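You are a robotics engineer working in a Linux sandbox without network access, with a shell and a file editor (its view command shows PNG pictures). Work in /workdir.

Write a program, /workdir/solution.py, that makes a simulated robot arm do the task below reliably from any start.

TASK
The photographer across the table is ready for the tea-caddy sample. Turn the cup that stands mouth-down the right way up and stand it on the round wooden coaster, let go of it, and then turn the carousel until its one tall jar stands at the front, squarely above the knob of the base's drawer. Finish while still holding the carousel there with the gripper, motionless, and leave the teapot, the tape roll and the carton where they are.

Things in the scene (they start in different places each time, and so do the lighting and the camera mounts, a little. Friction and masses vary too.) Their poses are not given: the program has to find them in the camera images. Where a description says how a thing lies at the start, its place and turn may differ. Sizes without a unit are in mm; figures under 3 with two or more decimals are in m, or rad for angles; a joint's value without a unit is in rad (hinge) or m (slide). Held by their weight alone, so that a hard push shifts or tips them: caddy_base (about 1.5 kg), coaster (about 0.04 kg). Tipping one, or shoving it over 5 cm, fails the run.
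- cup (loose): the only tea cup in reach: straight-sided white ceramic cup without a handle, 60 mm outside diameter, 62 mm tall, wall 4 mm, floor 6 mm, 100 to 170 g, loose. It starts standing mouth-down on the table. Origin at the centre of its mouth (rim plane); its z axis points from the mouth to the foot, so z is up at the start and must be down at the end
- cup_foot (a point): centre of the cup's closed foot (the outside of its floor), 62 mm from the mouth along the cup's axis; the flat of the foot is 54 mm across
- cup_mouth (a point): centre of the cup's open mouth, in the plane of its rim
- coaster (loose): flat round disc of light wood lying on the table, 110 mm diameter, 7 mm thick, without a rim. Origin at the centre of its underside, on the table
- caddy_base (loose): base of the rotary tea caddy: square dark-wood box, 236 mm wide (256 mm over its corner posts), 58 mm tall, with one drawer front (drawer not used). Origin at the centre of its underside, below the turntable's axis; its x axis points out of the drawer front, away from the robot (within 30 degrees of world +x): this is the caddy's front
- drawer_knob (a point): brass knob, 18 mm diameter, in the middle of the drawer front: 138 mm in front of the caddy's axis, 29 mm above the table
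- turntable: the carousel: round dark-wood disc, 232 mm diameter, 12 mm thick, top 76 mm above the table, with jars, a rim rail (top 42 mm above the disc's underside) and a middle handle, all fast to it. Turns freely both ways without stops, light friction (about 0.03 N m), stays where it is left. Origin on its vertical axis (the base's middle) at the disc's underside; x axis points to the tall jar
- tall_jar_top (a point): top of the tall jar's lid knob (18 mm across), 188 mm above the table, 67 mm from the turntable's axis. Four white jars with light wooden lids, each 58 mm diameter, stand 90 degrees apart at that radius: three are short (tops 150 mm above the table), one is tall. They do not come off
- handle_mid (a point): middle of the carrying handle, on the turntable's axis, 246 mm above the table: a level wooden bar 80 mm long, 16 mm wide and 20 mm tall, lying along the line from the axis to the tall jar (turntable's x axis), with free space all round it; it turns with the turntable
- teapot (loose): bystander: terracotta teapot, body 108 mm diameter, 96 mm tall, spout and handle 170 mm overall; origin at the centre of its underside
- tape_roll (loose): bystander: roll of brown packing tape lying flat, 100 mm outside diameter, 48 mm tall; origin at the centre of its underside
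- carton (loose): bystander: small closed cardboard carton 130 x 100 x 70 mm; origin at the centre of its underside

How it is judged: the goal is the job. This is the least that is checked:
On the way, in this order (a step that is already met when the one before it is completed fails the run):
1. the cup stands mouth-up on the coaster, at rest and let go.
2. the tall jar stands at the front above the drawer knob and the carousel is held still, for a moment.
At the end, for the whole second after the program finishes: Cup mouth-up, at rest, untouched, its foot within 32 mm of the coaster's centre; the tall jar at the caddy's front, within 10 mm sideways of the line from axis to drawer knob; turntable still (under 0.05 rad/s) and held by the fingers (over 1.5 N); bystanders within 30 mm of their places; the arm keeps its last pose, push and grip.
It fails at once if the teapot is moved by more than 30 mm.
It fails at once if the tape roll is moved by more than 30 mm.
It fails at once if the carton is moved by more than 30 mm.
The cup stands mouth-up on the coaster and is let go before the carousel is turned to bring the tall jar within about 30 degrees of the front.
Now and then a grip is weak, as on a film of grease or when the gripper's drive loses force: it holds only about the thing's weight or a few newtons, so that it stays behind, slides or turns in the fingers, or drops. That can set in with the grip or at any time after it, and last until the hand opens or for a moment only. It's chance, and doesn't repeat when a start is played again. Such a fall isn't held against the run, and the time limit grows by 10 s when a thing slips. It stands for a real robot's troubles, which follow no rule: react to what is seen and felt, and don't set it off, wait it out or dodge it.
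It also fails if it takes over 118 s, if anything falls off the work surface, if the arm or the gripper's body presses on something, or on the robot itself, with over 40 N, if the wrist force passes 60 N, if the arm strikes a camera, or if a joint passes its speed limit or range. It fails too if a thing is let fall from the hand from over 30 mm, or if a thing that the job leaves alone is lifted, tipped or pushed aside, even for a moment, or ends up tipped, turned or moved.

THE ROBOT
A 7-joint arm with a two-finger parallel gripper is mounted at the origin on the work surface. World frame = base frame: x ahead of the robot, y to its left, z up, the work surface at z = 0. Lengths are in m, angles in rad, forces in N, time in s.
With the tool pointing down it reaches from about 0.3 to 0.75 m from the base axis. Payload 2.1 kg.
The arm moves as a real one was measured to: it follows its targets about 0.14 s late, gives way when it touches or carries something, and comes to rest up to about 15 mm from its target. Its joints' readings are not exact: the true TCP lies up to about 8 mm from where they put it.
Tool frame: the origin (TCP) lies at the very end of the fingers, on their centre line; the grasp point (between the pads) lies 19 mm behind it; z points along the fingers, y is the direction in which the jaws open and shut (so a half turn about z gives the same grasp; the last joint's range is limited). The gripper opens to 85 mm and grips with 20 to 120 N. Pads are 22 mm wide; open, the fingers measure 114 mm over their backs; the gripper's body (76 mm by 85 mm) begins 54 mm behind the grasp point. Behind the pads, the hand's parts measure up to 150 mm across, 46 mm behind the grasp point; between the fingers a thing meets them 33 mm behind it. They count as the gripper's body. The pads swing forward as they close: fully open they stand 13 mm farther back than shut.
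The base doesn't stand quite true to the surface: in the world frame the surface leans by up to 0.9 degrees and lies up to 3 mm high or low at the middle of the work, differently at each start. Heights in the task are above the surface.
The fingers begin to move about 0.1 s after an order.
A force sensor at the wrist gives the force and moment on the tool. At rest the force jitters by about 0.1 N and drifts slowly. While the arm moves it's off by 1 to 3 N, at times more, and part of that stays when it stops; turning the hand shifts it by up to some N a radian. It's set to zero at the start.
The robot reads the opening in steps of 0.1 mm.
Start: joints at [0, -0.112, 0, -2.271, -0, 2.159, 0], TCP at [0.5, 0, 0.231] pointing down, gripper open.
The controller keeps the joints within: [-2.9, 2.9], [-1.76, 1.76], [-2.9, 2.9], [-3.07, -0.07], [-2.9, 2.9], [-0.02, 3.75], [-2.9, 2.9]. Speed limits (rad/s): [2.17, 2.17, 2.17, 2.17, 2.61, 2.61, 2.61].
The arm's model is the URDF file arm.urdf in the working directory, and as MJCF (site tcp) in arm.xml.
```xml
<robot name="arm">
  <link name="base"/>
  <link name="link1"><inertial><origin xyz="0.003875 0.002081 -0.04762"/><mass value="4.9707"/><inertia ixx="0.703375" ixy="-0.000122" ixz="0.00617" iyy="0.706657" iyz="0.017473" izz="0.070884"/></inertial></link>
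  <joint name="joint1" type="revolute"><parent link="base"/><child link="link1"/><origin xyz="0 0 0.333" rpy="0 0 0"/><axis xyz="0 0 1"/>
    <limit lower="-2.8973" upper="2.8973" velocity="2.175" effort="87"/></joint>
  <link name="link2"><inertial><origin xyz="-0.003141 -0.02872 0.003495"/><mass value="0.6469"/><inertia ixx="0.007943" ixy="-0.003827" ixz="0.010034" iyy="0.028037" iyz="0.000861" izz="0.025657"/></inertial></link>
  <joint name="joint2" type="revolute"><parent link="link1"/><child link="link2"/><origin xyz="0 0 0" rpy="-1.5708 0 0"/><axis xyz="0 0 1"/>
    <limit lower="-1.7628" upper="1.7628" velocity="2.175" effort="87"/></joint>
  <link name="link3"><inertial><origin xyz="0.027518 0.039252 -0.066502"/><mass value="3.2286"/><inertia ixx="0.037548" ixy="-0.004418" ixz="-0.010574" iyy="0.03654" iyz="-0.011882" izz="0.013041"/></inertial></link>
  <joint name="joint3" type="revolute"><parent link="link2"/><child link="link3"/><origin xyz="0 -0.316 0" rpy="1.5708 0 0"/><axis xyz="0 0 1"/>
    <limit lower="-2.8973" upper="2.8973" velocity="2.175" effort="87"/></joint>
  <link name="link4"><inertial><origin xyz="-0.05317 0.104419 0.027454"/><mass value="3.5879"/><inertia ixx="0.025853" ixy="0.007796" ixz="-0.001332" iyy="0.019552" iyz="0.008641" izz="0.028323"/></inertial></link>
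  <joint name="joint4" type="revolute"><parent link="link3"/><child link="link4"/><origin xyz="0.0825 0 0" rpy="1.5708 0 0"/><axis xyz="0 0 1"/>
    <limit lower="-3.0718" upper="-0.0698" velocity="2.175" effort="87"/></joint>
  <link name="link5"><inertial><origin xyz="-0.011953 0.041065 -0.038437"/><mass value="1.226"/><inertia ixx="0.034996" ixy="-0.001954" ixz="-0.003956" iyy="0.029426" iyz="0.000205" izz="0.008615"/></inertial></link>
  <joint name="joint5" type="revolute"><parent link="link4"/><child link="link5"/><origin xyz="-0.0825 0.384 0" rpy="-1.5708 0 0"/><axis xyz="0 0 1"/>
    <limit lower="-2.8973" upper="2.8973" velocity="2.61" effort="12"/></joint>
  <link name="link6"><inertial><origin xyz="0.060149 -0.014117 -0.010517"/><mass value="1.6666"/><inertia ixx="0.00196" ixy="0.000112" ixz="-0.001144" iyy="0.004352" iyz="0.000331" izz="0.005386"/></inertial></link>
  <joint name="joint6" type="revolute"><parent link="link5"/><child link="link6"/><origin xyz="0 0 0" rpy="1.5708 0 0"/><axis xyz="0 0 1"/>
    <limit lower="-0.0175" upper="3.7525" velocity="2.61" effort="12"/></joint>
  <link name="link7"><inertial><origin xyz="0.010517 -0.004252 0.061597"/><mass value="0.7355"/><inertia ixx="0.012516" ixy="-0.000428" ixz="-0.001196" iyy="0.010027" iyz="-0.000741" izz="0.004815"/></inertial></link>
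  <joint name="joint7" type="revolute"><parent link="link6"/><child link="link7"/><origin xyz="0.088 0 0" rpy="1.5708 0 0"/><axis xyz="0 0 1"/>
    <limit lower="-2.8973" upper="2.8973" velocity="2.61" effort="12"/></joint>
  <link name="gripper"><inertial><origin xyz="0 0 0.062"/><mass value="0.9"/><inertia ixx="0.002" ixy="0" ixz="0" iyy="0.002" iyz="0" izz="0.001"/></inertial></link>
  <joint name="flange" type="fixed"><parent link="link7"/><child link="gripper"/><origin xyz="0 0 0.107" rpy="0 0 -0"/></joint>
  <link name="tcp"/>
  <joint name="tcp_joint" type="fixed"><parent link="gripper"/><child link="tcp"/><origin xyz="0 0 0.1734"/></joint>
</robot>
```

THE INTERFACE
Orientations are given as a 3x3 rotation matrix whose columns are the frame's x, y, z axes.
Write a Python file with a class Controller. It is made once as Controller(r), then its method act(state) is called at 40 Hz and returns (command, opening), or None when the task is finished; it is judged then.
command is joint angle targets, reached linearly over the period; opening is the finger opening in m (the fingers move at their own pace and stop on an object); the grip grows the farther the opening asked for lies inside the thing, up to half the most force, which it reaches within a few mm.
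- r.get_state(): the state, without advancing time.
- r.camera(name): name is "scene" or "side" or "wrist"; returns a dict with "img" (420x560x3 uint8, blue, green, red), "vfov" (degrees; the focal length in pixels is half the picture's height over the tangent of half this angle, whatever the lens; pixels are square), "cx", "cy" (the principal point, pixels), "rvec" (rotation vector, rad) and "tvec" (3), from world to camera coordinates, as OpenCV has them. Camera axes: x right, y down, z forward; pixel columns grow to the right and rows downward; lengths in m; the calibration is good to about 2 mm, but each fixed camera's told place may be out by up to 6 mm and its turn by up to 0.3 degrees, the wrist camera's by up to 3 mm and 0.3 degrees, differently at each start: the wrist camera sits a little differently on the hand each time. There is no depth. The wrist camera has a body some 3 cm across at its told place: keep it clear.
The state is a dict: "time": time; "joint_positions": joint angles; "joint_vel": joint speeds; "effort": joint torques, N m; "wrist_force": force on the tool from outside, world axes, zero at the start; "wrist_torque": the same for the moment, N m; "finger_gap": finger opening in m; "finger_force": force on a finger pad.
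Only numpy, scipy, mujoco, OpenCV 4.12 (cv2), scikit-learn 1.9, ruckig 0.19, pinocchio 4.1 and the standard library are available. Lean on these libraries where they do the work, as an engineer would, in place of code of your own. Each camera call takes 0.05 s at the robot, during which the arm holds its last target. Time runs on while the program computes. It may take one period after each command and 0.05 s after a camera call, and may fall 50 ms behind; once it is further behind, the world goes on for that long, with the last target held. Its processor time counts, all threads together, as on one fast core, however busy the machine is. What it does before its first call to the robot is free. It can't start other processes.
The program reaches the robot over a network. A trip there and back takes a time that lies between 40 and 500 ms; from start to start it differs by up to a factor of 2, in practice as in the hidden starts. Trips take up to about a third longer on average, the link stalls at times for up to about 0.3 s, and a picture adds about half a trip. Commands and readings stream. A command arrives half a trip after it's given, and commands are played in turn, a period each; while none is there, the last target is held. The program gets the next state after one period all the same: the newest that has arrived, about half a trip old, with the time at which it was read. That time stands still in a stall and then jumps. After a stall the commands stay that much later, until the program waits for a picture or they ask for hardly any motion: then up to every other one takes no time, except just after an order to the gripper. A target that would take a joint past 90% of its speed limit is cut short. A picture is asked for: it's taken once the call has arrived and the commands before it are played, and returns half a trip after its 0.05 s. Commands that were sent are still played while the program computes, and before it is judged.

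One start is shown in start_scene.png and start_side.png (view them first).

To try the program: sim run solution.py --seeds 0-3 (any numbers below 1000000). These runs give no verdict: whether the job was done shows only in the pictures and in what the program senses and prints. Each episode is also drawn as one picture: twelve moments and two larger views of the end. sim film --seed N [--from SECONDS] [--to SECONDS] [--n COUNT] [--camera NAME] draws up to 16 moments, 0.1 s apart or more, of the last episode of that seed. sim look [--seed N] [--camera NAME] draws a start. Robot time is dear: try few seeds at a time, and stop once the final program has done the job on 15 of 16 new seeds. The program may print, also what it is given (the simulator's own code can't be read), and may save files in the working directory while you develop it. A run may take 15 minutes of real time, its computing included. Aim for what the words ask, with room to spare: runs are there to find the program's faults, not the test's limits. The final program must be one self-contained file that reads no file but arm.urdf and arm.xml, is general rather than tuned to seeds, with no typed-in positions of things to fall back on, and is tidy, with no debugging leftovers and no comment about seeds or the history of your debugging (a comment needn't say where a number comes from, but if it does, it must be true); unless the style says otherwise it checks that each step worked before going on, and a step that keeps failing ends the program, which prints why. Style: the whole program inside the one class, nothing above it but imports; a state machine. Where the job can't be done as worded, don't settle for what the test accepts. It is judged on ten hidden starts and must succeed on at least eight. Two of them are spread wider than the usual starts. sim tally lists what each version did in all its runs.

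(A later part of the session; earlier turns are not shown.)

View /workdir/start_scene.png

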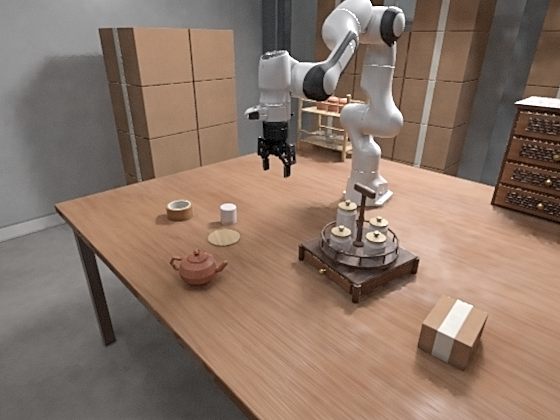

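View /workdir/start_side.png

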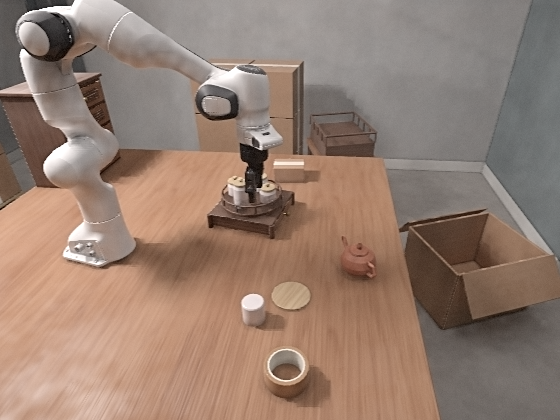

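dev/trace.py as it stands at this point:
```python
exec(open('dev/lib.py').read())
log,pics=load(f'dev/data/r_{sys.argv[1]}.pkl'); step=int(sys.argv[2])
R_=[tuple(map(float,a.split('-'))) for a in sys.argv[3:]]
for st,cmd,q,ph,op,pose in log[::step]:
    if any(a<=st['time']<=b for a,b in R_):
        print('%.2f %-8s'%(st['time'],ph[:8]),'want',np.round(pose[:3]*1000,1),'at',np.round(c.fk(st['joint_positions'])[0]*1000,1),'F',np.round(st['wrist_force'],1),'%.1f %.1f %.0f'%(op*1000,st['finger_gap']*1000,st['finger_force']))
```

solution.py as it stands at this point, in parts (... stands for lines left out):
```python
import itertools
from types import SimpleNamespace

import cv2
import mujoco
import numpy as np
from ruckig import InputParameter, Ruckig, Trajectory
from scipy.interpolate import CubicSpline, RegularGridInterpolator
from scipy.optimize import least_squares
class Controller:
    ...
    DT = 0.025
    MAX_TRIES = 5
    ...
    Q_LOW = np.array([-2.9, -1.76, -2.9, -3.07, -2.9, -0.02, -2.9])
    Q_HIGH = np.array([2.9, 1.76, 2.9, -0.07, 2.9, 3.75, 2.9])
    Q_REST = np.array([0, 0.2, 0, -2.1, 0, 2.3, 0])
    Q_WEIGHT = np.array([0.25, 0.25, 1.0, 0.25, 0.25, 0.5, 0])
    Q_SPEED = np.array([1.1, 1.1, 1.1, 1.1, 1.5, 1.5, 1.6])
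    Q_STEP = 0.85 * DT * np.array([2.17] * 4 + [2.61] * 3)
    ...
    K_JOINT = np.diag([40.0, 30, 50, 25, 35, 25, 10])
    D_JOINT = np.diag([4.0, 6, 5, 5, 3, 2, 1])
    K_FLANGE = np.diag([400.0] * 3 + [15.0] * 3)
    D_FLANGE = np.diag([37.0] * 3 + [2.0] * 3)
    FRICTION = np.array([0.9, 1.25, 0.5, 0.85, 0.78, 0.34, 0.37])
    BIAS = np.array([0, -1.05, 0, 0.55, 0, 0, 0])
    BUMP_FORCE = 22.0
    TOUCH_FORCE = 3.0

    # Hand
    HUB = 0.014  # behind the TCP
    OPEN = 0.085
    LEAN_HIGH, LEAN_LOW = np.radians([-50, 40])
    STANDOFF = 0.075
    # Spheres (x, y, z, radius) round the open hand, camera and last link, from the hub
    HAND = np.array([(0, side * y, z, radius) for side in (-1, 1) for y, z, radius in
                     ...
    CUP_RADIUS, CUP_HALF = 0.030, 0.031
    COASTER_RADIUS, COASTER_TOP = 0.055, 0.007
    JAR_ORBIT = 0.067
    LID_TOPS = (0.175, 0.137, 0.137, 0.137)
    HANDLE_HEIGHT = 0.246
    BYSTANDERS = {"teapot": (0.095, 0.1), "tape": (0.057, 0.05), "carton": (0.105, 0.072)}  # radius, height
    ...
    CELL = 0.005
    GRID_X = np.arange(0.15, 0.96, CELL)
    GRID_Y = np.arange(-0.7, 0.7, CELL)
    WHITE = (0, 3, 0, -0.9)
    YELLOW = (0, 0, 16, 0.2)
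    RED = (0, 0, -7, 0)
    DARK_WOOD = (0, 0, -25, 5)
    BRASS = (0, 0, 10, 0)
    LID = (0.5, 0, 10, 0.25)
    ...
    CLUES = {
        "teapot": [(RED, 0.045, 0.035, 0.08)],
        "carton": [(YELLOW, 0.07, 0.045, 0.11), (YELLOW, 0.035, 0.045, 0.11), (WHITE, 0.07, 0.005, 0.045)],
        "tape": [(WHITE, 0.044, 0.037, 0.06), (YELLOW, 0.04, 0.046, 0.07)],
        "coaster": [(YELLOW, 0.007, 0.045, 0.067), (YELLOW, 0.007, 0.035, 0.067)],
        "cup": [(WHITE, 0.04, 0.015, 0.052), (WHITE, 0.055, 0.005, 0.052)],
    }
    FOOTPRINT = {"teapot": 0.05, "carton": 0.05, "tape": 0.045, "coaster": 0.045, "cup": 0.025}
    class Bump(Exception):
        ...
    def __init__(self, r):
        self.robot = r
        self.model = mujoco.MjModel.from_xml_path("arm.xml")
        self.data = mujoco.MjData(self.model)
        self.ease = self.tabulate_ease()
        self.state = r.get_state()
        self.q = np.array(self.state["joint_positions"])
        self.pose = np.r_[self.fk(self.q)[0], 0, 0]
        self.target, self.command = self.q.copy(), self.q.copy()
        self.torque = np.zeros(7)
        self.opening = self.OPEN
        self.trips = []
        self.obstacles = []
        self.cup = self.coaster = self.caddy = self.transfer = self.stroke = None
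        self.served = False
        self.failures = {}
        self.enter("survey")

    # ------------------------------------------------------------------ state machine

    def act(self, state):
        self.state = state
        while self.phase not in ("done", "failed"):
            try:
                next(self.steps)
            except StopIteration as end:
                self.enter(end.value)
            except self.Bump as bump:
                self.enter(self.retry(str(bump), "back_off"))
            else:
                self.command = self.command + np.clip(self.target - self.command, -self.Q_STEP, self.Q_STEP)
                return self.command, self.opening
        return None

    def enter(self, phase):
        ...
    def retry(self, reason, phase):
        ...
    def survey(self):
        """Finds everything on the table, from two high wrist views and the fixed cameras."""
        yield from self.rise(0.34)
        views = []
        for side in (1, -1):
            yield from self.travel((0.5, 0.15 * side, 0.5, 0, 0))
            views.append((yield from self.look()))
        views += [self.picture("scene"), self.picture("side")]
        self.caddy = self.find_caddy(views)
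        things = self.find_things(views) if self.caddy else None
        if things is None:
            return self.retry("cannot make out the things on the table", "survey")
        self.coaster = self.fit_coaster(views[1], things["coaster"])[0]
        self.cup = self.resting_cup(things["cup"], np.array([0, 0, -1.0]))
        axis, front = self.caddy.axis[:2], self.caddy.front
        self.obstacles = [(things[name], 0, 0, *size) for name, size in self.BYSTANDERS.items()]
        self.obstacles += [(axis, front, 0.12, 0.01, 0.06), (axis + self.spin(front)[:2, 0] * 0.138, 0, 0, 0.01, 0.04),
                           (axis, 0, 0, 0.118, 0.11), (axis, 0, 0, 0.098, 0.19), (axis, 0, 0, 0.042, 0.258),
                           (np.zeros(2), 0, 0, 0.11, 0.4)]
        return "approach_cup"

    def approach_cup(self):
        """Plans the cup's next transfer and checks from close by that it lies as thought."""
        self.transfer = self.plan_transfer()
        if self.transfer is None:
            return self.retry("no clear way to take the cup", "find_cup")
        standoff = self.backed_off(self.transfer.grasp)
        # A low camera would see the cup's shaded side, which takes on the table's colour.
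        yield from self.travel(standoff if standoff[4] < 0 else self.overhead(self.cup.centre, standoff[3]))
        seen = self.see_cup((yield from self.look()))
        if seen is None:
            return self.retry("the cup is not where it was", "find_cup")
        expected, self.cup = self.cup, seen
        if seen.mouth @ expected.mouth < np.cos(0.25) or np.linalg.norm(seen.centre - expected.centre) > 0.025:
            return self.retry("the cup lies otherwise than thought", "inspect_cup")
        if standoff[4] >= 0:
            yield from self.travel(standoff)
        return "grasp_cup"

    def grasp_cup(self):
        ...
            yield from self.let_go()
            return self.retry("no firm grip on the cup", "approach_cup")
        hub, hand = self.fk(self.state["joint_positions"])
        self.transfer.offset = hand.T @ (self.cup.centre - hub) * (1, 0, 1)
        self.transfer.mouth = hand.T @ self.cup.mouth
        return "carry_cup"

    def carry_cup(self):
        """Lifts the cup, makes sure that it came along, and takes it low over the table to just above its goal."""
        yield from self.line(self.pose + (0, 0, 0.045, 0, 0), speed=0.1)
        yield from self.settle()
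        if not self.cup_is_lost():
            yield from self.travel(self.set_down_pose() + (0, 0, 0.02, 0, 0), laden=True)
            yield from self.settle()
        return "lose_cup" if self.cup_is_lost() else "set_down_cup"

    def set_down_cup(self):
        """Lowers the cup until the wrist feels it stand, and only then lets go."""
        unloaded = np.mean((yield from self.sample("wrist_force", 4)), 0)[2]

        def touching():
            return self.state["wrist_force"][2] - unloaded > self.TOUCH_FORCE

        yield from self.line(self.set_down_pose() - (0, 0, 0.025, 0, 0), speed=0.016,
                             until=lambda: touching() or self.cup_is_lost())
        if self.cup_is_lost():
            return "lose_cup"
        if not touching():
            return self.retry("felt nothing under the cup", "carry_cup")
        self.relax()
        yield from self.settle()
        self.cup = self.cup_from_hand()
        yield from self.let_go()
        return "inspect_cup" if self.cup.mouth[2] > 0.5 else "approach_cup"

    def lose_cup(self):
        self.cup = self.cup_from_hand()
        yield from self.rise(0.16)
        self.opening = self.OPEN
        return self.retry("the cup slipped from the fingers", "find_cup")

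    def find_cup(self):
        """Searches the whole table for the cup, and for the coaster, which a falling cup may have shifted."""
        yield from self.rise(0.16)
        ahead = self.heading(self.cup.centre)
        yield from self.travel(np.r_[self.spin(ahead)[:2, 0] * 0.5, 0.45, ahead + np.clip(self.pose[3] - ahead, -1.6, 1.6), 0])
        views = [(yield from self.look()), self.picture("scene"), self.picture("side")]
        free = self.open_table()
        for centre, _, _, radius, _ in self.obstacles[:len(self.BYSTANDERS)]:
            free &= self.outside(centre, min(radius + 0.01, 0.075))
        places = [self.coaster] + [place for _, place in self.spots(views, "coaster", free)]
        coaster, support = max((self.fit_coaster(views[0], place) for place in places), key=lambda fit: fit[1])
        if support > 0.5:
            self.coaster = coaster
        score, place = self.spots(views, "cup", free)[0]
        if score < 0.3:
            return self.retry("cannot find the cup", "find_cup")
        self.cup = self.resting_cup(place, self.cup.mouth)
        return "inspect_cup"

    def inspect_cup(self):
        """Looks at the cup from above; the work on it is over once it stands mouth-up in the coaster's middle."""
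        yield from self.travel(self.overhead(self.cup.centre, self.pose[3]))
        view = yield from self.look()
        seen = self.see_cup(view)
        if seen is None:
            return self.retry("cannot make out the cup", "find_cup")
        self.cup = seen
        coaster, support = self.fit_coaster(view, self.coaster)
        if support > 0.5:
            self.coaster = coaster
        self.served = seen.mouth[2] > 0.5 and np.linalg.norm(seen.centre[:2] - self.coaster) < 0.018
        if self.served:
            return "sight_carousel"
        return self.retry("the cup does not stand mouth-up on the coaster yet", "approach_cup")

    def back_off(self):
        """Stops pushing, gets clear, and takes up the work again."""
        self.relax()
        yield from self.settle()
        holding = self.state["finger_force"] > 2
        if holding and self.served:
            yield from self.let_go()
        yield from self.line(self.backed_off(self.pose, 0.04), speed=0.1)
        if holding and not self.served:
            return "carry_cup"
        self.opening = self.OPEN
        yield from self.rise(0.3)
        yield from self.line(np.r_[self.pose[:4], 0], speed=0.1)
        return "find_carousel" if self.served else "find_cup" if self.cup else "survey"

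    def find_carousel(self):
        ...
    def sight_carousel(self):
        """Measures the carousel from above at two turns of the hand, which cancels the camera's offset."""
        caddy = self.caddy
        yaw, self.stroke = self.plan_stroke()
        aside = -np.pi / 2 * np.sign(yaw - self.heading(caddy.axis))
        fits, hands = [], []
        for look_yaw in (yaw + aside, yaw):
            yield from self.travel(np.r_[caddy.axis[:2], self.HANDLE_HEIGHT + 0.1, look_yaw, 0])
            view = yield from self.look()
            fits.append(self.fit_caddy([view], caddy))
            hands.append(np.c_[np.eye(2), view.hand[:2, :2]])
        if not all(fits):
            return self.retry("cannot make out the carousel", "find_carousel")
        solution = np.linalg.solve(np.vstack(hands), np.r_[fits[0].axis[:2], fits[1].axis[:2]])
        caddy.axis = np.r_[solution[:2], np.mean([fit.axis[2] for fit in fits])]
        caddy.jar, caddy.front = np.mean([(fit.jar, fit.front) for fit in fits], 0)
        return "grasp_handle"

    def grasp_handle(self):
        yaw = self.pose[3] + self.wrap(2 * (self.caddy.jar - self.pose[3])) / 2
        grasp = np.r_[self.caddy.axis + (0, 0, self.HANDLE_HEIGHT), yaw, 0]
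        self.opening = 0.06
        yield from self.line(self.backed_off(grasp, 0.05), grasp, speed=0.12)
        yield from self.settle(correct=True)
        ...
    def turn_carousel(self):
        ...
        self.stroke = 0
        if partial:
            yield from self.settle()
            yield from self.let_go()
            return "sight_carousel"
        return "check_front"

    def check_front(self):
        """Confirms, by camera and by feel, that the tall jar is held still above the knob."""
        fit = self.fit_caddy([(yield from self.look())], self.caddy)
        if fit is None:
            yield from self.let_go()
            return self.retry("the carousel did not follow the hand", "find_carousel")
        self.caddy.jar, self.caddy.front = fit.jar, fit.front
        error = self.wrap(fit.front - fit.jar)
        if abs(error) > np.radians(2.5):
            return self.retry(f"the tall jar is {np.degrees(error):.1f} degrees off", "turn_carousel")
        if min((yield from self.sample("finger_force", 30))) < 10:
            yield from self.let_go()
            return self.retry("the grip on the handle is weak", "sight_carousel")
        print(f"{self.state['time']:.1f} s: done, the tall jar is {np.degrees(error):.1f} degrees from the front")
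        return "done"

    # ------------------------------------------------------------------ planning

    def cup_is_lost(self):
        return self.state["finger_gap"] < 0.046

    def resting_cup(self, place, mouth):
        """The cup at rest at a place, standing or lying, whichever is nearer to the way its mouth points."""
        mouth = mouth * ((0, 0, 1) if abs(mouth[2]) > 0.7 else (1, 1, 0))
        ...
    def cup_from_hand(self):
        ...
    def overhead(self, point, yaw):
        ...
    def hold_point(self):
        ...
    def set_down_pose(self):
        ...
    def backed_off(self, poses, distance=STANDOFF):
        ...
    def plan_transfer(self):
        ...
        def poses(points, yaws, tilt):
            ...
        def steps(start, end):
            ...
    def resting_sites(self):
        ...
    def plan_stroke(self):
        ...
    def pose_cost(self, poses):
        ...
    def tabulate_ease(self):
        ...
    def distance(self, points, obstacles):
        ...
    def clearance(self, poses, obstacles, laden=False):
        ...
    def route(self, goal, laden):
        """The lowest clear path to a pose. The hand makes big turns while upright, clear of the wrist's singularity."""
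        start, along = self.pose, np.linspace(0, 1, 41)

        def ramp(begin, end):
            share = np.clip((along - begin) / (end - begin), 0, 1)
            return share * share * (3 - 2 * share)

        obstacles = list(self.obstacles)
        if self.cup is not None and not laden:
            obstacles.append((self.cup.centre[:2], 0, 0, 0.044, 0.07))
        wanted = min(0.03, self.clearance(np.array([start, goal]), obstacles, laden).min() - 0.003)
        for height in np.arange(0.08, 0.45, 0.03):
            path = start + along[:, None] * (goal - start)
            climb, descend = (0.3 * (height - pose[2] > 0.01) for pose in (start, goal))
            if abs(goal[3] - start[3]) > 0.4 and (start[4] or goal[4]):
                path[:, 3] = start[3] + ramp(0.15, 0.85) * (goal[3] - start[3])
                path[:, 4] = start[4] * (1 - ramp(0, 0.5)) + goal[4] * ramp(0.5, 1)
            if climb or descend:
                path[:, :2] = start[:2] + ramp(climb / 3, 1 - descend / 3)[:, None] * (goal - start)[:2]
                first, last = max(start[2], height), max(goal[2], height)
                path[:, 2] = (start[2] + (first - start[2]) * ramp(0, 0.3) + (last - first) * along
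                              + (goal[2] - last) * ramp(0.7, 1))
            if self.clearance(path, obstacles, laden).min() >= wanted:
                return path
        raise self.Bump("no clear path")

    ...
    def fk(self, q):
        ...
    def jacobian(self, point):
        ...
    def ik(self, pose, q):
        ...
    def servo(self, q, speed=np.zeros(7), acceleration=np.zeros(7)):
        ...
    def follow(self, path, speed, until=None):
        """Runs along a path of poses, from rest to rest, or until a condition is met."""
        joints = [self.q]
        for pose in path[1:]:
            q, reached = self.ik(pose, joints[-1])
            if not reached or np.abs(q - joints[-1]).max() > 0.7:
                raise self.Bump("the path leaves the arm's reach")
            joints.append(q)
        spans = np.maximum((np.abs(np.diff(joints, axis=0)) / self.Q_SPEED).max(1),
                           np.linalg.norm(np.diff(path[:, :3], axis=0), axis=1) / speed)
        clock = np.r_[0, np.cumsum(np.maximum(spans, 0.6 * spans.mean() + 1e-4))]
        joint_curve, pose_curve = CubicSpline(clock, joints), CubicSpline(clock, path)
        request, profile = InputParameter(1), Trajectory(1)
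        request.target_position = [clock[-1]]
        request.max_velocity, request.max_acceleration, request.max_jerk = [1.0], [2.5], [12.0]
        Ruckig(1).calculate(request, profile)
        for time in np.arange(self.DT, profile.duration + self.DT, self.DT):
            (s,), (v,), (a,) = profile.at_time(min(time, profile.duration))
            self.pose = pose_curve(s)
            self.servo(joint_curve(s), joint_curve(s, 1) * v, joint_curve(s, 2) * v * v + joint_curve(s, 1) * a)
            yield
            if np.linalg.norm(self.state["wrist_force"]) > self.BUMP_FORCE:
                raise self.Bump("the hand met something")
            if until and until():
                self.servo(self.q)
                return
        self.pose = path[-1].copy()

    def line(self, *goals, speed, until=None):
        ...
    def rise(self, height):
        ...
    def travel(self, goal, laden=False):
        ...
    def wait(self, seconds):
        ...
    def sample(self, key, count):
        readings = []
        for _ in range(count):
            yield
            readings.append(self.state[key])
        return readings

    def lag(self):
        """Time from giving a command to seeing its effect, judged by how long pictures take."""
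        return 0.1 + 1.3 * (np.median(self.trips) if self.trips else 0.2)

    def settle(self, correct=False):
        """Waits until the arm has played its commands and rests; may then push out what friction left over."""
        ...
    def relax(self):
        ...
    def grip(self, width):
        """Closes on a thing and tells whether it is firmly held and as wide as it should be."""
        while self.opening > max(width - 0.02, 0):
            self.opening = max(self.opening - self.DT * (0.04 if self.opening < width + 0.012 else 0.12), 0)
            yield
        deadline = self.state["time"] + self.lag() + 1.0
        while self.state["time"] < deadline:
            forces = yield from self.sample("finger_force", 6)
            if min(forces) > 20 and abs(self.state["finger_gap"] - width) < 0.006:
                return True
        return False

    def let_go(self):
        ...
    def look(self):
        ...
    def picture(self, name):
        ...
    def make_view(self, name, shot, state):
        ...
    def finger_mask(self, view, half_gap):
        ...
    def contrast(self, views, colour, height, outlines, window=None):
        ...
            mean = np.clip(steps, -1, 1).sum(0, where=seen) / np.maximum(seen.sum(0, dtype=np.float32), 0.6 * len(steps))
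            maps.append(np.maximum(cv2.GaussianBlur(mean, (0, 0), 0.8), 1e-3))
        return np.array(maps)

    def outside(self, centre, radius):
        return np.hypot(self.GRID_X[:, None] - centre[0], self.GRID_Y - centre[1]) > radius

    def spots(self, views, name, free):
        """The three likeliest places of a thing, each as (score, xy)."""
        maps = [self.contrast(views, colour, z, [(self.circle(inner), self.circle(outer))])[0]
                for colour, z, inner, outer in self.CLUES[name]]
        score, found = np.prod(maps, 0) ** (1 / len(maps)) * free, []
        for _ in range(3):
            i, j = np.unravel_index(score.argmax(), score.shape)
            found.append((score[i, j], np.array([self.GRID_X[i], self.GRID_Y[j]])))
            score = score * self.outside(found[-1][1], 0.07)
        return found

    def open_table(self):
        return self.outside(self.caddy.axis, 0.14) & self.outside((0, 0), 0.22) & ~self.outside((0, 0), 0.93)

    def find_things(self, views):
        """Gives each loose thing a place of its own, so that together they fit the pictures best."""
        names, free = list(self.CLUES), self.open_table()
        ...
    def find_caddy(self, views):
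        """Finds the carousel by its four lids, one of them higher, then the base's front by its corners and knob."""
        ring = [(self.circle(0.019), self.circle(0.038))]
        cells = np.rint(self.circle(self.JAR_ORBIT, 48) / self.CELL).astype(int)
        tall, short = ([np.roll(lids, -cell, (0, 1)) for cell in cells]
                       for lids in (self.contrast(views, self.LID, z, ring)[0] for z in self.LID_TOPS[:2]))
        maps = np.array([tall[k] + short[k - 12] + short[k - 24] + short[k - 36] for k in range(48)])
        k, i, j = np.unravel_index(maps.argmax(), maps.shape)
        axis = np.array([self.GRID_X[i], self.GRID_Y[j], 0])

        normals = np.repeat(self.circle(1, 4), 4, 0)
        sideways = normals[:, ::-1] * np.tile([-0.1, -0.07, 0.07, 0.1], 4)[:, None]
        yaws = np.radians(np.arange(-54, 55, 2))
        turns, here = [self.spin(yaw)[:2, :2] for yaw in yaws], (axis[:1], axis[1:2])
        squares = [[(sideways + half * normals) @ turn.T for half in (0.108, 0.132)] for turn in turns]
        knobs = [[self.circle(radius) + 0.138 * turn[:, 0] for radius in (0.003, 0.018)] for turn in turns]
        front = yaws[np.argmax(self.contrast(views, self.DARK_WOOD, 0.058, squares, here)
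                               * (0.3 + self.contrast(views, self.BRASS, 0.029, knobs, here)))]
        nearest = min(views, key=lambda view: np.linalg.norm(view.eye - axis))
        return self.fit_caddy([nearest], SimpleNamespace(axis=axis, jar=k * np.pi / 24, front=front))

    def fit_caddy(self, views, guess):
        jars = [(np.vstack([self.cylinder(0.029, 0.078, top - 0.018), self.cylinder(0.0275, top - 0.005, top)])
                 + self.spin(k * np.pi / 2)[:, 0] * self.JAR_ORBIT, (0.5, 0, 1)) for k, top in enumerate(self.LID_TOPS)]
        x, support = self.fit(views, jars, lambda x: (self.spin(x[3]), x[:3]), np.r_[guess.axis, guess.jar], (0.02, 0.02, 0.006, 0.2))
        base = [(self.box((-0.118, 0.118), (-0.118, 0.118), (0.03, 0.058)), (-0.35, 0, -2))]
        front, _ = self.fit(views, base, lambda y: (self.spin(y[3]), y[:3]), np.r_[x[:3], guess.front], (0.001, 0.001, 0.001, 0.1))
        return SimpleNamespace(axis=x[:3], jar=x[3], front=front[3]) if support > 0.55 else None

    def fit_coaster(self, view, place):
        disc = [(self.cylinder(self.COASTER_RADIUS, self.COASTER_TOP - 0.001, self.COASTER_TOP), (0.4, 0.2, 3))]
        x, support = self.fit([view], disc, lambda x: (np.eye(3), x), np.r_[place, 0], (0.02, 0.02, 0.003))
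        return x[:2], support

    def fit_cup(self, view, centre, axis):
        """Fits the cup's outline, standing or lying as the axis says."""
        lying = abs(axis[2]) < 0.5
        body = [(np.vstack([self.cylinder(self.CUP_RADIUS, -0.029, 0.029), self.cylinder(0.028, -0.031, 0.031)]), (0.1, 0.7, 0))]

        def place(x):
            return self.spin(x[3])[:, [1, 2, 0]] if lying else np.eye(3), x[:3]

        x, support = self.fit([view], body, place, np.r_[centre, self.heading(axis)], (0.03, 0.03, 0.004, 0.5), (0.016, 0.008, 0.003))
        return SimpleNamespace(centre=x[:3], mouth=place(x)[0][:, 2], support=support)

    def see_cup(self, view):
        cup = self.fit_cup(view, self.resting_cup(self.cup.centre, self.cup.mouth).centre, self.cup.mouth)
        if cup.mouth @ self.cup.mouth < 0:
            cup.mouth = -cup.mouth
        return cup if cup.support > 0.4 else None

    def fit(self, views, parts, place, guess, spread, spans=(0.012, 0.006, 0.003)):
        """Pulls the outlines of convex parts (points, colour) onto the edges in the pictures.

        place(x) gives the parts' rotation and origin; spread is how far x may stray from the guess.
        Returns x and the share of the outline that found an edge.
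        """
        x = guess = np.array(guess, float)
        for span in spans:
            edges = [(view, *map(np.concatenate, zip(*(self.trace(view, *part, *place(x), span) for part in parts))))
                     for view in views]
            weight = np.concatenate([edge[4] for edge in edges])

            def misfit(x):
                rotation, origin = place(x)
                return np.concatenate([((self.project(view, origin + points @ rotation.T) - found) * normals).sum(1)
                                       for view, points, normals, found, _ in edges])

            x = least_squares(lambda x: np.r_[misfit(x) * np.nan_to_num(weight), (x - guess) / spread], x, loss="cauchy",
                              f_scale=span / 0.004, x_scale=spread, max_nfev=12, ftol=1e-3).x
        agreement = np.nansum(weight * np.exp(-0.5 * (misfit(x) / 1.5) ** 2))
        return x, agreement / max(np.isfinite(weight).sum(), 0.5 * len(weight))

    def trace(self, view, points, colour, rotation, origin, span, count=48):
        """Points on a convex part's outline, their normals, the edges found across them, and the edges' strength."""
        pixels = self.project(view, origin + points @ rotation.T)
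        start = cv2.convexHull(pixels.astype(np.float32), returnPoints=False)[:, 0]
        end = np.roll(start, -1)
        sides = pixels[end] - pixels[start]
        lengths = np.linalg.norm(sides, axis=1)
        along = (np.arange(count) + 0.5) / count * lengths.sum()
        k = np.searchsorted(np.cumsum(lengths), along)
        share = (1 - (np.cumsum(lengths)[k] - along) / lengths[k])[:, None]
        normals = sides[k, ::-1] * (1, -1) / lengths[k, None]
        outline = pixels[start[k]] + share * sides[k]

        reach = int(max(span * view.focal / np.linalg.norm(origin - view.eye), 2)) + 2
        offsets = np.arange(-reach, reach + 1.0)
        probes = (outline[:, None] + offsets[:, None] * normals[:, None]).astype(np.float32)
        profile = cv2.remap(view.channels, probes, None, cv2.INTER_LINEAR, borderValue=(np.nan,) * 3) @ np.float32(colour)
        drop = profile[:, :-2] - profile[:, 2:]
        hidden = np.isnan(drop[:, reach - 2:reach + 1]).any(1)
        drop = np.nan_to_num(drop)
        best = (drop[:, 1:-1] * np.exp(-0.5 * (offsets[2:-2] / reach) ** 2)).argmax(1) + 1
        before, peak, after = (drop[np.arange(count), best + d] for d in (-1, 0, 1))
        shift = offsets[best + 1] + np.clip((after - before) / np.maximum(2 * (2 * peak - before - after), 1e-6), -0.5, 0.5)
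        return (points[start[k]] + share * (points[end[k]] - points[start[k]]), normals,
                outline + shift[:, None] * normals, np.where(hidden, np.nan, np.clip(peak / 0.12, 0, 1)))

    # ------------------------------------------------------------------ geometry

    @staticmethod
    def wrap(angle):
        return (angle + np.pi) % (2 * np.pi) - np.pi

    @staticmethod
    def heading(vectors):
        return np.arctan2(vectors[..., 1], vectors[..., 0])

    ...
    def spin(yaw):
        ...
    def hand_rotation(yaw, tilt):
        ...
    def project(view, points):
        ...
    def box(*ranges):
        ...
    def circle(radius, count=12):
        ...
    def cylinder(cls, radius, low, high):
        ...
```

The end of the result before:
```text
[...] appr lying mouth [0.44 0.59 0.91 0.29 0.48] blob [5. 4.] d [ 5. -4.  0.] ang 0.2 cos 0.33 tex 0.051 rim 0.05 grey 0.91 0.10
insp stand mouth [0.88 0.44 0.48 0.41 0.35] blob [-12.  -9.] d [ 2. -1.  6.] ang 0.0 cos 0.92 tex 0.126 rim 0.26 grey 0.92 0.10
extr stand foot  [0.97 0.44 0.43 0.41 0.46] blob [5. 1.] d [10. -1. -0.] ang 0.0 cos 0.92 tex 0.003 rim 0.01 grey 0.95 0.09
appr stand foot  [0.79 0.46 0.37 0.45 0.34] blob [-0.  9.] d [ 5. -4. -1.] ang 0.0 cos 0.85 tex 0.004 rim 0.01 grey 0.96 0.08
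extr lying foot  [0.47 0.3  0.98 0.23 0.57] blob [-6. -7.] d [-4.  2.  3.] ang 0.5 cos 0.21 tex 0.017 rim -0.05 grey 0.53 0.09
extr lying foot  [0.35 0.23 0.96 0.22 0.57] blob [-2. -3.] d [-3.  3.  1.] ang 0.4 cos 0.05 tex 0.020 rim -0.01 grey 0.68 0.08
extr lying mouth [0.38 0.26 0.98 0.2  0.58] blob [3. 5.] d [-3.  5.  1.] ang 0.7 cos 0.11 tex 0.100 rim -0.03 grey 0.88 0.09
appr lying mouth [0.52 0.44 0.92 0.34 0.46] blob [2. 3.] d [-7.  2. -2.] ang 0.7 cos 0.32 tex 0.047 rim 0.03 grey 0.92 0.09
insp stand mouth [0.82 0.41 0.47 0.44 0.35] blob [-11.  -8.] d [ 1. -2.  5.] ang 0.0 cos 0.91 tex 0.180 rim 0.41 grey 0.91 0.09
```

```bash
cd /workdir; python - <<'E'
s=open('solution.py').read()
def rep(a,b):
    global s
    assert s.count(a)==1,(s.count(a),a)
    s=s.replace(a,b)
def between(a,b,new):
    global s
    i=s.index(a); j=s.index(b,i); s=s[:i]+new+s[j:]
rep("import itertools\n","import itertools\nfrom collections import deque\n")
rep("    TOUCH_FORCE = 3.0\n","    TOUCH_FORCE = 3.0\n    FIRM_GRIP = 20.0\n")
rep("        self.trips = []\n","        self.forces = deque([np.zeros(3)], maxlen=3)\n        self.trips = []\n")
rep('''    def act(self, state):
        self.state = state
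''','''    def act(self, state):
        if state["time"] > self.state["time"]:
            self.forces.append(state["wrist_force"])
        self.state = state
''')
rep('''np.linalg.norm(self.state["wrist_force"]) > self.BUMP_FORCE''','''np.linalg.norm(self.force()) > self.BUMP_FORCE''')
rep('''    def lag(self):''','''    def force(self):
        """The wrist force without the spikes that single readings show."""
        return np.median(self.forces, axis=0)

    def lag(self):''')
rep('''        self.coaster = self.fit_coaster(views[1], things["coaster"])[0]
        self.cup = self.resting_cup(things["cup"], np.array([0, 0, -1.0]))
''','''        self.coaster = things["coaster"]
        self.see_coaster(views[1], [self.coaster])
        self.cup = self.resting_cup(things["cup"], np.array([0, 0, -1.0]))
        closer = self.fit_cup(views[1], self.cup.centre, self.cup.mouth)
        if closer.support > 0.6:
            self.cup = self.resting_cup(closer.centre, self.cup.mouth)
''')
rep('''            return self.retry("the cup lies otherwise than thought", "inspect_cup")''','''            return self.retry("the cup lies otherwise than thought", "inspect_cup" if seen.mouth[2] > 0.5 else "approach_cup")''')
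between("    def carry_cup","    def lose_cup",'''    def carry_cup(self):
        """Lifts the cup, makes sure that it came along, and takes it low over the table to just above its goal."""
        yield from self.line(self.pose + (0, 0, 0.045, 0, 0), speed=0.1, until=self.grip_is_weak)
        if not self.grip_is_weak():
            yield from self.settle()
        if self.grip_is_weak() and not self.cup_is_lost():
            self.transfer.goal = np.r_[self.cup.centre, self.pose[3:]]
            yield from self.settle()
            return self.retry("the grip is weak, so the cup goes back down", "set_down_cup")
        if not self.cup_is_lost():
            yield from self.travel(self.set_down_pose() + (0, 0, 0.028, 0, 0), laden=True)
            yield from self.settle()
        return "lose_cup" if self.cup_is_lost() else "set_down_cup"

    def set_down_cup(self):
        """Lowers the cup until the wrist feels it stand, and only then lets go."""
        unloaded = np.median((yield from self.sample("wrist_force", 5)), axis=0)[2]

        def touching():
            return self.force()[2] - unloaded > self.TOUCH_FORCE

        yield from self.line(self.set_down_pose() - (0, 0, 0.03, 0, 0), speed=0.016,
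                             until=lambda: touching() or self.cup_is_lost())
        if self.cup_is_lost():
            return "lose_cup"
        if not touching():
            return self.retry("felt nothing under the cup", "carry_cup")
        self.relax()
        yield from self.settle()
        self.cup = self.cup_from_hand()
        yield from self.let_go()
        return "inspect_cup" if self.cup.mouth[2] > 0.5 else "approach_cup"

''')
between('''        places = [self.coaster] + [place''','''        score, place = self.spots(views, "cup"''','''        self.see_coaster(views[0], [self.coaster] + [place for _, place in self.spots(views, "coaster", free)])
''')
between('''        coaster, support = self.fit_coaster(view, self.coaster)''','''        if self.served:''','''        self.see_coaster(view, [self.coaster])
        self.served = seen.mouth[2] > 0.5 and np.linalg.norm(seen.centre[:2] - self.coaster) < 0.02
''')
rep('''holding = self.state["finger_force"] > 2''','''holding = self.state["finger_gap"] > self.opening + 0.006''')
between("    def check_front","    # ------------------------------------------------------------------ planning",'''    def check_front(self):
        """Confirms, by camera and by feel, that the tall jar is firmly held above the knob."""
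        grips = yield from self.sample("finger_force", 12)
        fit = self.fit_caddy((yield from self.look()), self.caddy)
        grips += yield from self.sample("finger_force", 24)
        if fit is None or min(grips) < self.FIRM_GRIP:
            yield from self.let_go()
            return self.retry("the carousel is not firmly held", "find_carousel")
        self.caddy.jar, self.caddy.front = fit.jar, fit.front
        error = np.degrees(self.wrap(fit.front - fit.jar))
        if abs(error) > 2.5:
            return self.retry(f"the tall jar is {error:.1f} degrees off", "turn_carousel")
        print(f"{self.state['time']:.1f} s: done, the tall jar is {abs(error):.1f} degrees from the front")
        return "done"

''')
rep("self.fit_caddy([view], caddy)","self.fit_caddy(view, caddy)")
rep('''    def cup_is_lost(self):''','''    def grip_is_weak(self):
        return self.state["finger_force"] < self.FIRM_GRIP

    def cup_is_lost(self):''')
rep("if min(forces) > 20 and","if min(forces) > self.FIRM_GRIP and")
rep('''        wanted = min(0.03, self.clearance(np.array([start, goal]), obstacles, laden).min() - 0.003)
''','''        at_start, at_goal = self.clearance(np.array([start, goal]), obstacles, laden) - 0.004
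        wanted = np.minimum(np.minimum(at_start + 0.04 * along, at_goal + 0.04 * (1 - along)), 0.03)
''')
rep("if self.clearance(path, obstacles, laden).min() >= wanted:","if np.all(self.clearance(path, obstacles, laden) >= wanted):")
between("    def spots(","    def open_table",'''    def likeness(self, views, name, window=None):
        """A map over the table of how well all of a thing's clues are met."""
        maps = [self.contrast(views, colour, z, [(self.circle(inner), self.circle(outer))], window)[0]
                for colour, z, inner, outer in self.CLUES[name]]
        return np.prod(maps, 0) ** (1 / len(maps))

    def spots(self, views, name, free):
        """The three likeliest places of a thing, each as (score, xy)."""
        score, found = self.likeness(views, name) * free, []
        for _ in range(3):
            i, j = np.unravel_index(score.argmax(), score.shape)
            found.append((score[i, j], np.array([self.GRID_X[i], self.GRID_Y[j]])))
            score = score * self.outside(found[-1][1], 0.07)
        return found

''')
between("        nearest = min(views, key","    def fit_cup",'''        nearest = min(views, key=lambda view: np.linalg.norm(view.eye - axis))
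        fits = [(maps[quarter, i, j], self.fit_caddy(nearest, SimpleNamespace(axis=axis, jar=quarter * np.pi / 24, front=front)))
                for quarter in range(k % 12, 48, 12)]
        return max(fits, key=lambda pair: pair[0] * pair[1].support if pair[1] else 0)[1]

    def fit_caddy(self, view, guess):
        """Refines the axis and the tall jar's bearing by the jars' outlines, and the front by the base's."""
        def place(x):
            return self.spin(x[3]), x[:3]

        jars = [np.vstack([self.cylinder(0.029, 0.078, top - 0.018), self.cylinder(0.0275, top - 0.005, top)])
                + self.spin(k * np.pi / 2)[:, 0] * self.JAR_ORBIT for k, top in enumerate(self.LID_TOPS)]
        x, support = self.fit(view, jars, (0.5, 0, 1), place, np.r_[guess.axis, guess.jar], (0.02, 0.02, 0.006, 0.2))
        base = self.box((-0.118, 0.118), (-0.118, 0.118), (0.03, 0.058))
        front = self.fit(view, [base], (-0.35, 0, -2), place, np.r_[x[:3], guess.front], (0.001, 0.001, 0.001, 0.1))[0][3]
        return SimpleNamespace(axis=x[:3], jar=x[3], front=front, support=support) if support > 0.55 else None

    def see_coaster(self, view, places):
        """Updates the coaster's place from the best fit of its outline, if that is a good one."""
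        disc = self.cylinder(self.COASTER_RADIUS, self.COASTER_TOP - 0.001, self.COASTER_TOP)
        x, support = max((self.fit(view, [disc], (0.4, 0.2, 3), lambda x: (np.eye(3), x), np.r_[place, 0], (0.02, 0.02, 0.003))
                          for place in places), key=lambda fit: fit[1])
        if support > 0.5:
            self.coaster = x[:2]

''')
between("    def fit_cup","    def trace(",'''    def fit_cup(self, view, centre, axis):
        """Fits the cup's outline, standing or lying as the axis says."""
        lying = abs(axis[2]) < 0.5
        body = np.vstack([self.cylinder(self.CUP_RADIUS, -0.029, 0.029), self.cylinder(0.028, -self.CUP_HALF, self.CUP_HALF)])

        def place(x):
            return self.spin(x[3])[:, [1, 2, 0]] if lying else np.eye(3), x[:3]

        x, support = self.fit(view, [body], (0.1, 0.7, 0), place, np.r_[centre, self.heading(axis)],
                              (0.03, 0.03, 0.004, 0.5), spans=(0.016, 0.008, 0.003))
        return SimpleNamespace(centre=x[:3], mouth=place(x)[0][:, 2], support=support)

    def see_cup(self, view):
        """The cup as a close view shows it, near where it is thought to be but in any attitude, or None."""
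        thought = self.resting_cup(self.cup.centre, self.cup.mouth)
        xs, ys = thought.centre[:2, None] + self.CELL * np.arange(-14, 15)
        i, j = np.unravel_index(self.likeness([view], "cup", (xs, ys)).argmax(), (len(xs), len(ys)))
        found = self.resting_cup(np.array([xs[i], ys[j]]), thought.mouth)
        axes = [np.array([0, 0, 1.0])] + [self.spin(self.heading(thought.mouth) + k * np.pi / 4)[:, 0] for k in range(4)]
        starts = [(thought.centre, thought.mouth)] + [(found.centre, axis) for axis in axes]
        cup = max((self.fit_cup(view, *start) for start in starts), key=lambda cup: cup.support)
        if cup.support < 0.58:
            return None
        near_end = cup.mouth * np.copysign(1, cup.mouth @ (view.eye - cup.centre))
        is_open = self.end_is_open(view, cup.centre + self.CUP_HALF * near_end, near_end)
        if is_open is None:
            is_open = near_end @ thought.mouth > 0
        cup.mouth = near_end if is_open else -near_end
        return cup

    def end_is_open(self, view, centre, normal):
        """Whether an end of the cup is its mouth; None if the view is too flat or the signs disagree.

        The mouth has a bright rim round a grey, unevenly shaded inside. The foot is even, and
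        on a lying cup it takes on the table's colour.
        """
        across = np.linalg.svd(normal[None])[2][1:]
        rings = np.array([self.circle(radius, 24) for radius in (0.005, 0.01, 0.015, 0.019, 0.022, 0.026, 0.0275, 0.029)])
        pixels = self.project(view, centre + rings @ across).astype(np.float32)
        shade, grey, _ = cv2.split(cv2.remap(view.channels, pixels, None, cv2.INTER_LINEAR, borderValue=(np.nan,) * 3))
        rim = np.ma.median(np.ma.masked_invalid(shade[5:].max(0) - shade[4]))
        if normal[2] > 0.5:
            return bool(rim > 0.1)
        if np.isnan(shade).any() or normal @ (view.eye - centre) < 0.18 * np.linalg.norm(view.eye - centre):
            return None
        slope, inside = np.c_[rings[:5].reshape(-1, 2), np.ones(5 * 24)], shade[:5].ravel()
        uneven = np.std(inside - slope @ np.linalg.lstsq(slope, inside, rcond=None)[0])
        signs = {bool(sign) for sign in (rim > 0.015, uneven > 0.035, grey[:4].mean() > 0.83)}
        return signs.pop() if len(signs) == 1 else None

    def fit(self, view, parts, colour, place, guess, spread, spans=(0.012, 0.006, 0.003)):
        """Pulls the outlines of convex parts onto the edges in a picture, searching ever less widely.

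        place(x) gives the parts' rotation and origin; spread is how far x may stray from the guess.
        Returns x and the share of the outline that found an edge.
        """
        def misfit(x):
            rotation, origin = place(x)
            return ((self.project(view, origin + points @ rotation.T) - edges) * normals).sum(1)

        x = guess = np.array(guess, float)
        for span in spans:
            traces = [self.trace(view, part, colour, *place(x), span) for part in parts]
            points, normals, edges, strength = map(np.concatenate, zip(*traces))
            x = least_squares(lambda x: np.r_[misfit(x) * np.nan_to_num(strength), (x - guess) / spread], x,
                              loss="cauchy", f_scale=span / 0.004, x_scale=spread, max_nfev=12, ftol=1e-3).x
        agreement = np.nansum(strength * np.exp(-0.5 * (misfit(x) / 1.5) ** 2))
        return x, agreement / max(np.isfinite(strength).sum(), 0.5 * len(strength))

''')
open('solution.py','w').write(s)
E
cat > dev/dry.py <<'E'
# kinematic dry run with ideal sensing, on random wide layouts and cup attitudes
exec(open('dev/lib.py').read())
import copy,io,contextlib
ease=c.ease
class Dry(Controller):
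    def tabulate_ease(s): return ease
    def picture(s,n):
        hub,hand=s.fk(s.q); return NS(hand=hand,hub=hub)
    def find_caddy(s,v): return copy.deepcopy(s.T.caddy)
    def fit_caddy(s,v,g):
        f=copy.deepcopy(s.T.caddy); f.jar=g.jar; return f
    def find_things(s,v): return s.T.things
    def see_coaster(s,*a): pass
    def fit_cup(s,*a): return NS(support=0)
    def see_cup(s,v): return copy.deepcopy(s.cup)
    def spots(s,v,n,f): return [(1,s.cup.centre[:2])]
    def survey(s):
        r=yield from super().survey(); s.cup=s.resting_cup(s.cup.centre,s.T.mouth); return r
    def enter(s,p): s.hist=getattr(s,'hist',[])+[p]; super().enter(p)
def layout(rng,att):
    U=rng.uniform
    while True:
        cad=NS(axis=np.array([U(.39,.6),U(.07,.37),0]),jar=0,front=U(-.7,.7),support=1); cad.jar=cad.front+rng.choice([-1,1])*U(.7,np.pi)
        th=dict(teapot=np.array([U(.72,.86),U(-.12,.07)]),tape=np.array([U(.58,.74),U(-.48,-.34)]),carton=np.array([U(.48,.62),U(.45,.62)]),coaster=np.array([U(.33,.68),U(-.38,-.05)]),cup=np.array([U(.3,.72),U(-.38,-.03)]))
        rad=dict(teapot=.085,tape=.05,carton=.08,coaster=.055,cup=.044 if att=='lie' else .03); ok=True; N=list(th)
        for i,a in enumerate(N):
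            ok&=c.distance(np.r_[th[a],0][None],[(cad.axis[:2],cad.front,.128,0,1)])[0]>rad[a]+.035
            for b in N[:i]: ok&=np.linalg.norm(th[a]-th[b])>rad[a]+rad[b]+.02
        if ok: return NS(caddy=cad,things=th,mouth={'down':np.array([0,0,-1.]),'up':np.array([0,0,1.]),'lie':c.spin(U(0,6.28))[:,0]}[att])
att=sys.argv[1]; res=[]
for seed in range(int(sys.argv[2]),int(sys.argv[3])):
    d=Dry(R()); d.T=layout(np.random.default_rng(seed),att); t=0; out=io.StringIO(); worst=1; fz=0; vmax=0; qp=d.q; low=0
    with contextlib.redirect_stdout(out):
        while t<150:
            t+=.025; w=.016 if d.served else .06; held=d.opening<w
            fz=6 if d.phase=='set_down_cup' and d.pose[2]<d.set_down_pose()[2]-.003 else 0
            if d.act(dict(time=t,joint_positions=d.q.copy(),joint_vel=np.zeros(7),wrist_force=np.array([0,0,fz]),finger_gap=max(w,d.opening),finger_force=60*held)) is None: break
            vmax=max(vmax,(abs(d.q-qp)/d.Q_STEP*.85).max()); qp=d.q; low+=d.phase=='approach_cup' and d.pose[4]>.1 and d.transfer.grasp[4]>0 and d.pose[4]==d.transfer.grasp[4]
            if d.obstacles and not d.served and int(t*40)%4==0: worst=min(worst,d.clearance(d.pose[None],d.obstacles)[0])
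    res.append((d.phase=='done',t,worst,vmax,d.hist.count('grasp_handle')>1,low>0,d.hist.count('grasp_cup')))
    if d.failures or d.phase!='done' or vmax>.75: print(seed,d.phase,'%.0f'%t,round(vmax,2),d.T.things['cup'],d.T.things['coaster'],d.T.mouth,out.getvalue().replace('\n',' | ')[:170])
res=np.array(res); print(att,'ok',res[:,0].sum(),'/',len(res),'time',res[:,1].mean(),res[:,1].max(),'clear',np.sort(res[:,2])[:6],'v',res[:,3].max(),'two-stroke',res[:,4].mean(),'lowcam',res[:,5].mean(),'grasps',res[:,6].mean())
E
export OMP_NUM_THREADS=1 OPENBLAS_NUM_THREADS=1; (python dev/dry.py down 0 80 > dev/o1 2>&1 & python dev/dry.py down 80 160 > dev/o2 2>&1 & python dev/dry.py lie 200 280 > dev/o3 2>&1 & python dev/dry.py up 300 340 > dev/o4 2>&1; wait); cat dev/o[1-4]
```

```text
down ok 80.0 / 80 time 43.188124999998614 52.899999999998066 clear [0.024 0.025 0.031 0.033 0.034 0.04 ] v 0.6390173764490442 two-stroke 0.0875 lowcam 0.025 grasps 2.0
89 failed 15 0.45 [ 0.306 -0.107] [ 0.503 -0.118] [ 0.  0. -1.] 3.9 s, approach_cup: no clear way to take the cup | 5.0 s, inspect_cup: the cup is out of reach | 7.5 s, inspect_cup: the cup is out of reach | 10.0 s, inspect_cup: the c
116 failed 15 0.45 [ 0.319 -0.035] [ 0.574 -0.241] [ 0.  0. -1.] 3.9 s, approach_cup: no clear way to take the cup | 5.1 s, inspect_cup: the cup is out of reach | 7.5 s, inspect_cup: the cup is out of reach | 10.0 s, inspect_cup: the c
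139 failed 15 0.45 [ 0.716 -0.32 ] [ 0.374 -0.336] [ 0.  0. -1.] 3.9 s, approach_cup: no clear way to take the cup | 5.0 s, inspect_cup: the cup is out of reach | 7.5 s, inspect_cup: the cup is out of reach | 10.0 s, inspect_cup: the c
155 failed 15 0.45 [ 0.302 -0.071] [ 0.514 -0.135] [ 0.  0. -1.] 3.9 s, approach_cup: no clear way to take the cup | 5.0 s, inspect_cup: the cup is out of reach | 7.5 s, inspect_cup: the cup is out of reach | 10.0 s, inspect_cup: the c
down ok 76.0 / 80 time 42.40562499999866 53.14999999999805 clear [0.006 0.01  0.03  0.032 0.036 0.037] v 0.7128138112515754 two-stroke 0.1375 lowcam 0.05 grasps 1.9
201 failed 15 0.45 [ 0.301 -0.106] [ 0.526 -0.329] [-0.025  1.     0.   ] 3.9 s, approach_cup: no clear way to take the cup | 5.0 s, inspect_cup: the cup is out of reach | 7.5 s, inspect_cup: the cup is out of reach | 10.0 s, inspect_cup: the c
240 failed 15 0.45 [ 0.309 -0.111] [ 0.646 -0.218] [ 0.761 -0.649  0.   ] 3.9 s, approach_cup: no clear way to take the cup | 5.0 s, inspect_cup: the cup is out of reach | 7.5 s, inspect_cup: the cup is out of reach | 10.0 s, inspect_cup: the c
241 failed 18 0.45 [ 0.633 -0.062] [ 0.545 -0.18 ] [ 0.214 -0.977  0.   ] 3.9 s, approach_cup: no clear way to take the cup | 6.8 s, inspect_cup: the cup does not stand mouth-up on the coaster yet | 6.8 s, approach_cup: no clear way to take the
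245 failed 15 0.45 [ 0.308 -0.037] [ 0.518 -0.257] [-0.673 -0.74   0.   ] 3.9 s, approach_cup: no clear way to take the cup | 5.1 s, inspect_cup: the cup is out of reach | 7.5 s, inspect_cup: the cup is out of reach | 10.0 s, inspect_cup: the c
258 failed 18 0.45 [ 0.628 -0.185] [ 0.461 -0.266] [ 0.513 -0.859  0.   ] 3.9 s, approach_cup: no clear way to take the cup | 6.7 s, inspect_cup: the cup does not stand mouth-up on the coaster yet | 6.7 s, approach_cup: no clear way to take the
262 failed 18 0.45 [ 0.577 -0.064] [ 0.611 -0.219] [ 0.417 -0.909  0.   ] 3.9 s, approach_cup: no clear way to take the cup | 6.7 s, inspect_cup: the cup does not stand mouth-up on the coaster yet | 6.7 s, approach_cup: no clear way to take the
272 failed 19 0.45 [ 0.649 -0.043] [ 0.416 -0.35 ] [-0.204 -0.979  0.   ] 3.9 s, approach_cup: no clear way to take the cup | 6.8 s, inspect_cup: the cup does not stand mouth-up on the coaster yet | 6.8 s, approach_cup: no clear way to take the
lie ok 73.0 / 80 time 33.20281249999918 51.174999999998164 clear [0.012 0.016 0.02  0.023 0.026 0.027] v 0.6415257883328049 two-stroke 0.075 lowcam 0.0875 grasps 1.225
up ok 40.0 / 40 time 28.65499999999944 37.99999999999891 clear [0.03  0.037 0.039 0.041 0.044 0.045] v 0.6341064447868346 two-stroke 0.075 lowcam 0.0 grasps 1.0
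```

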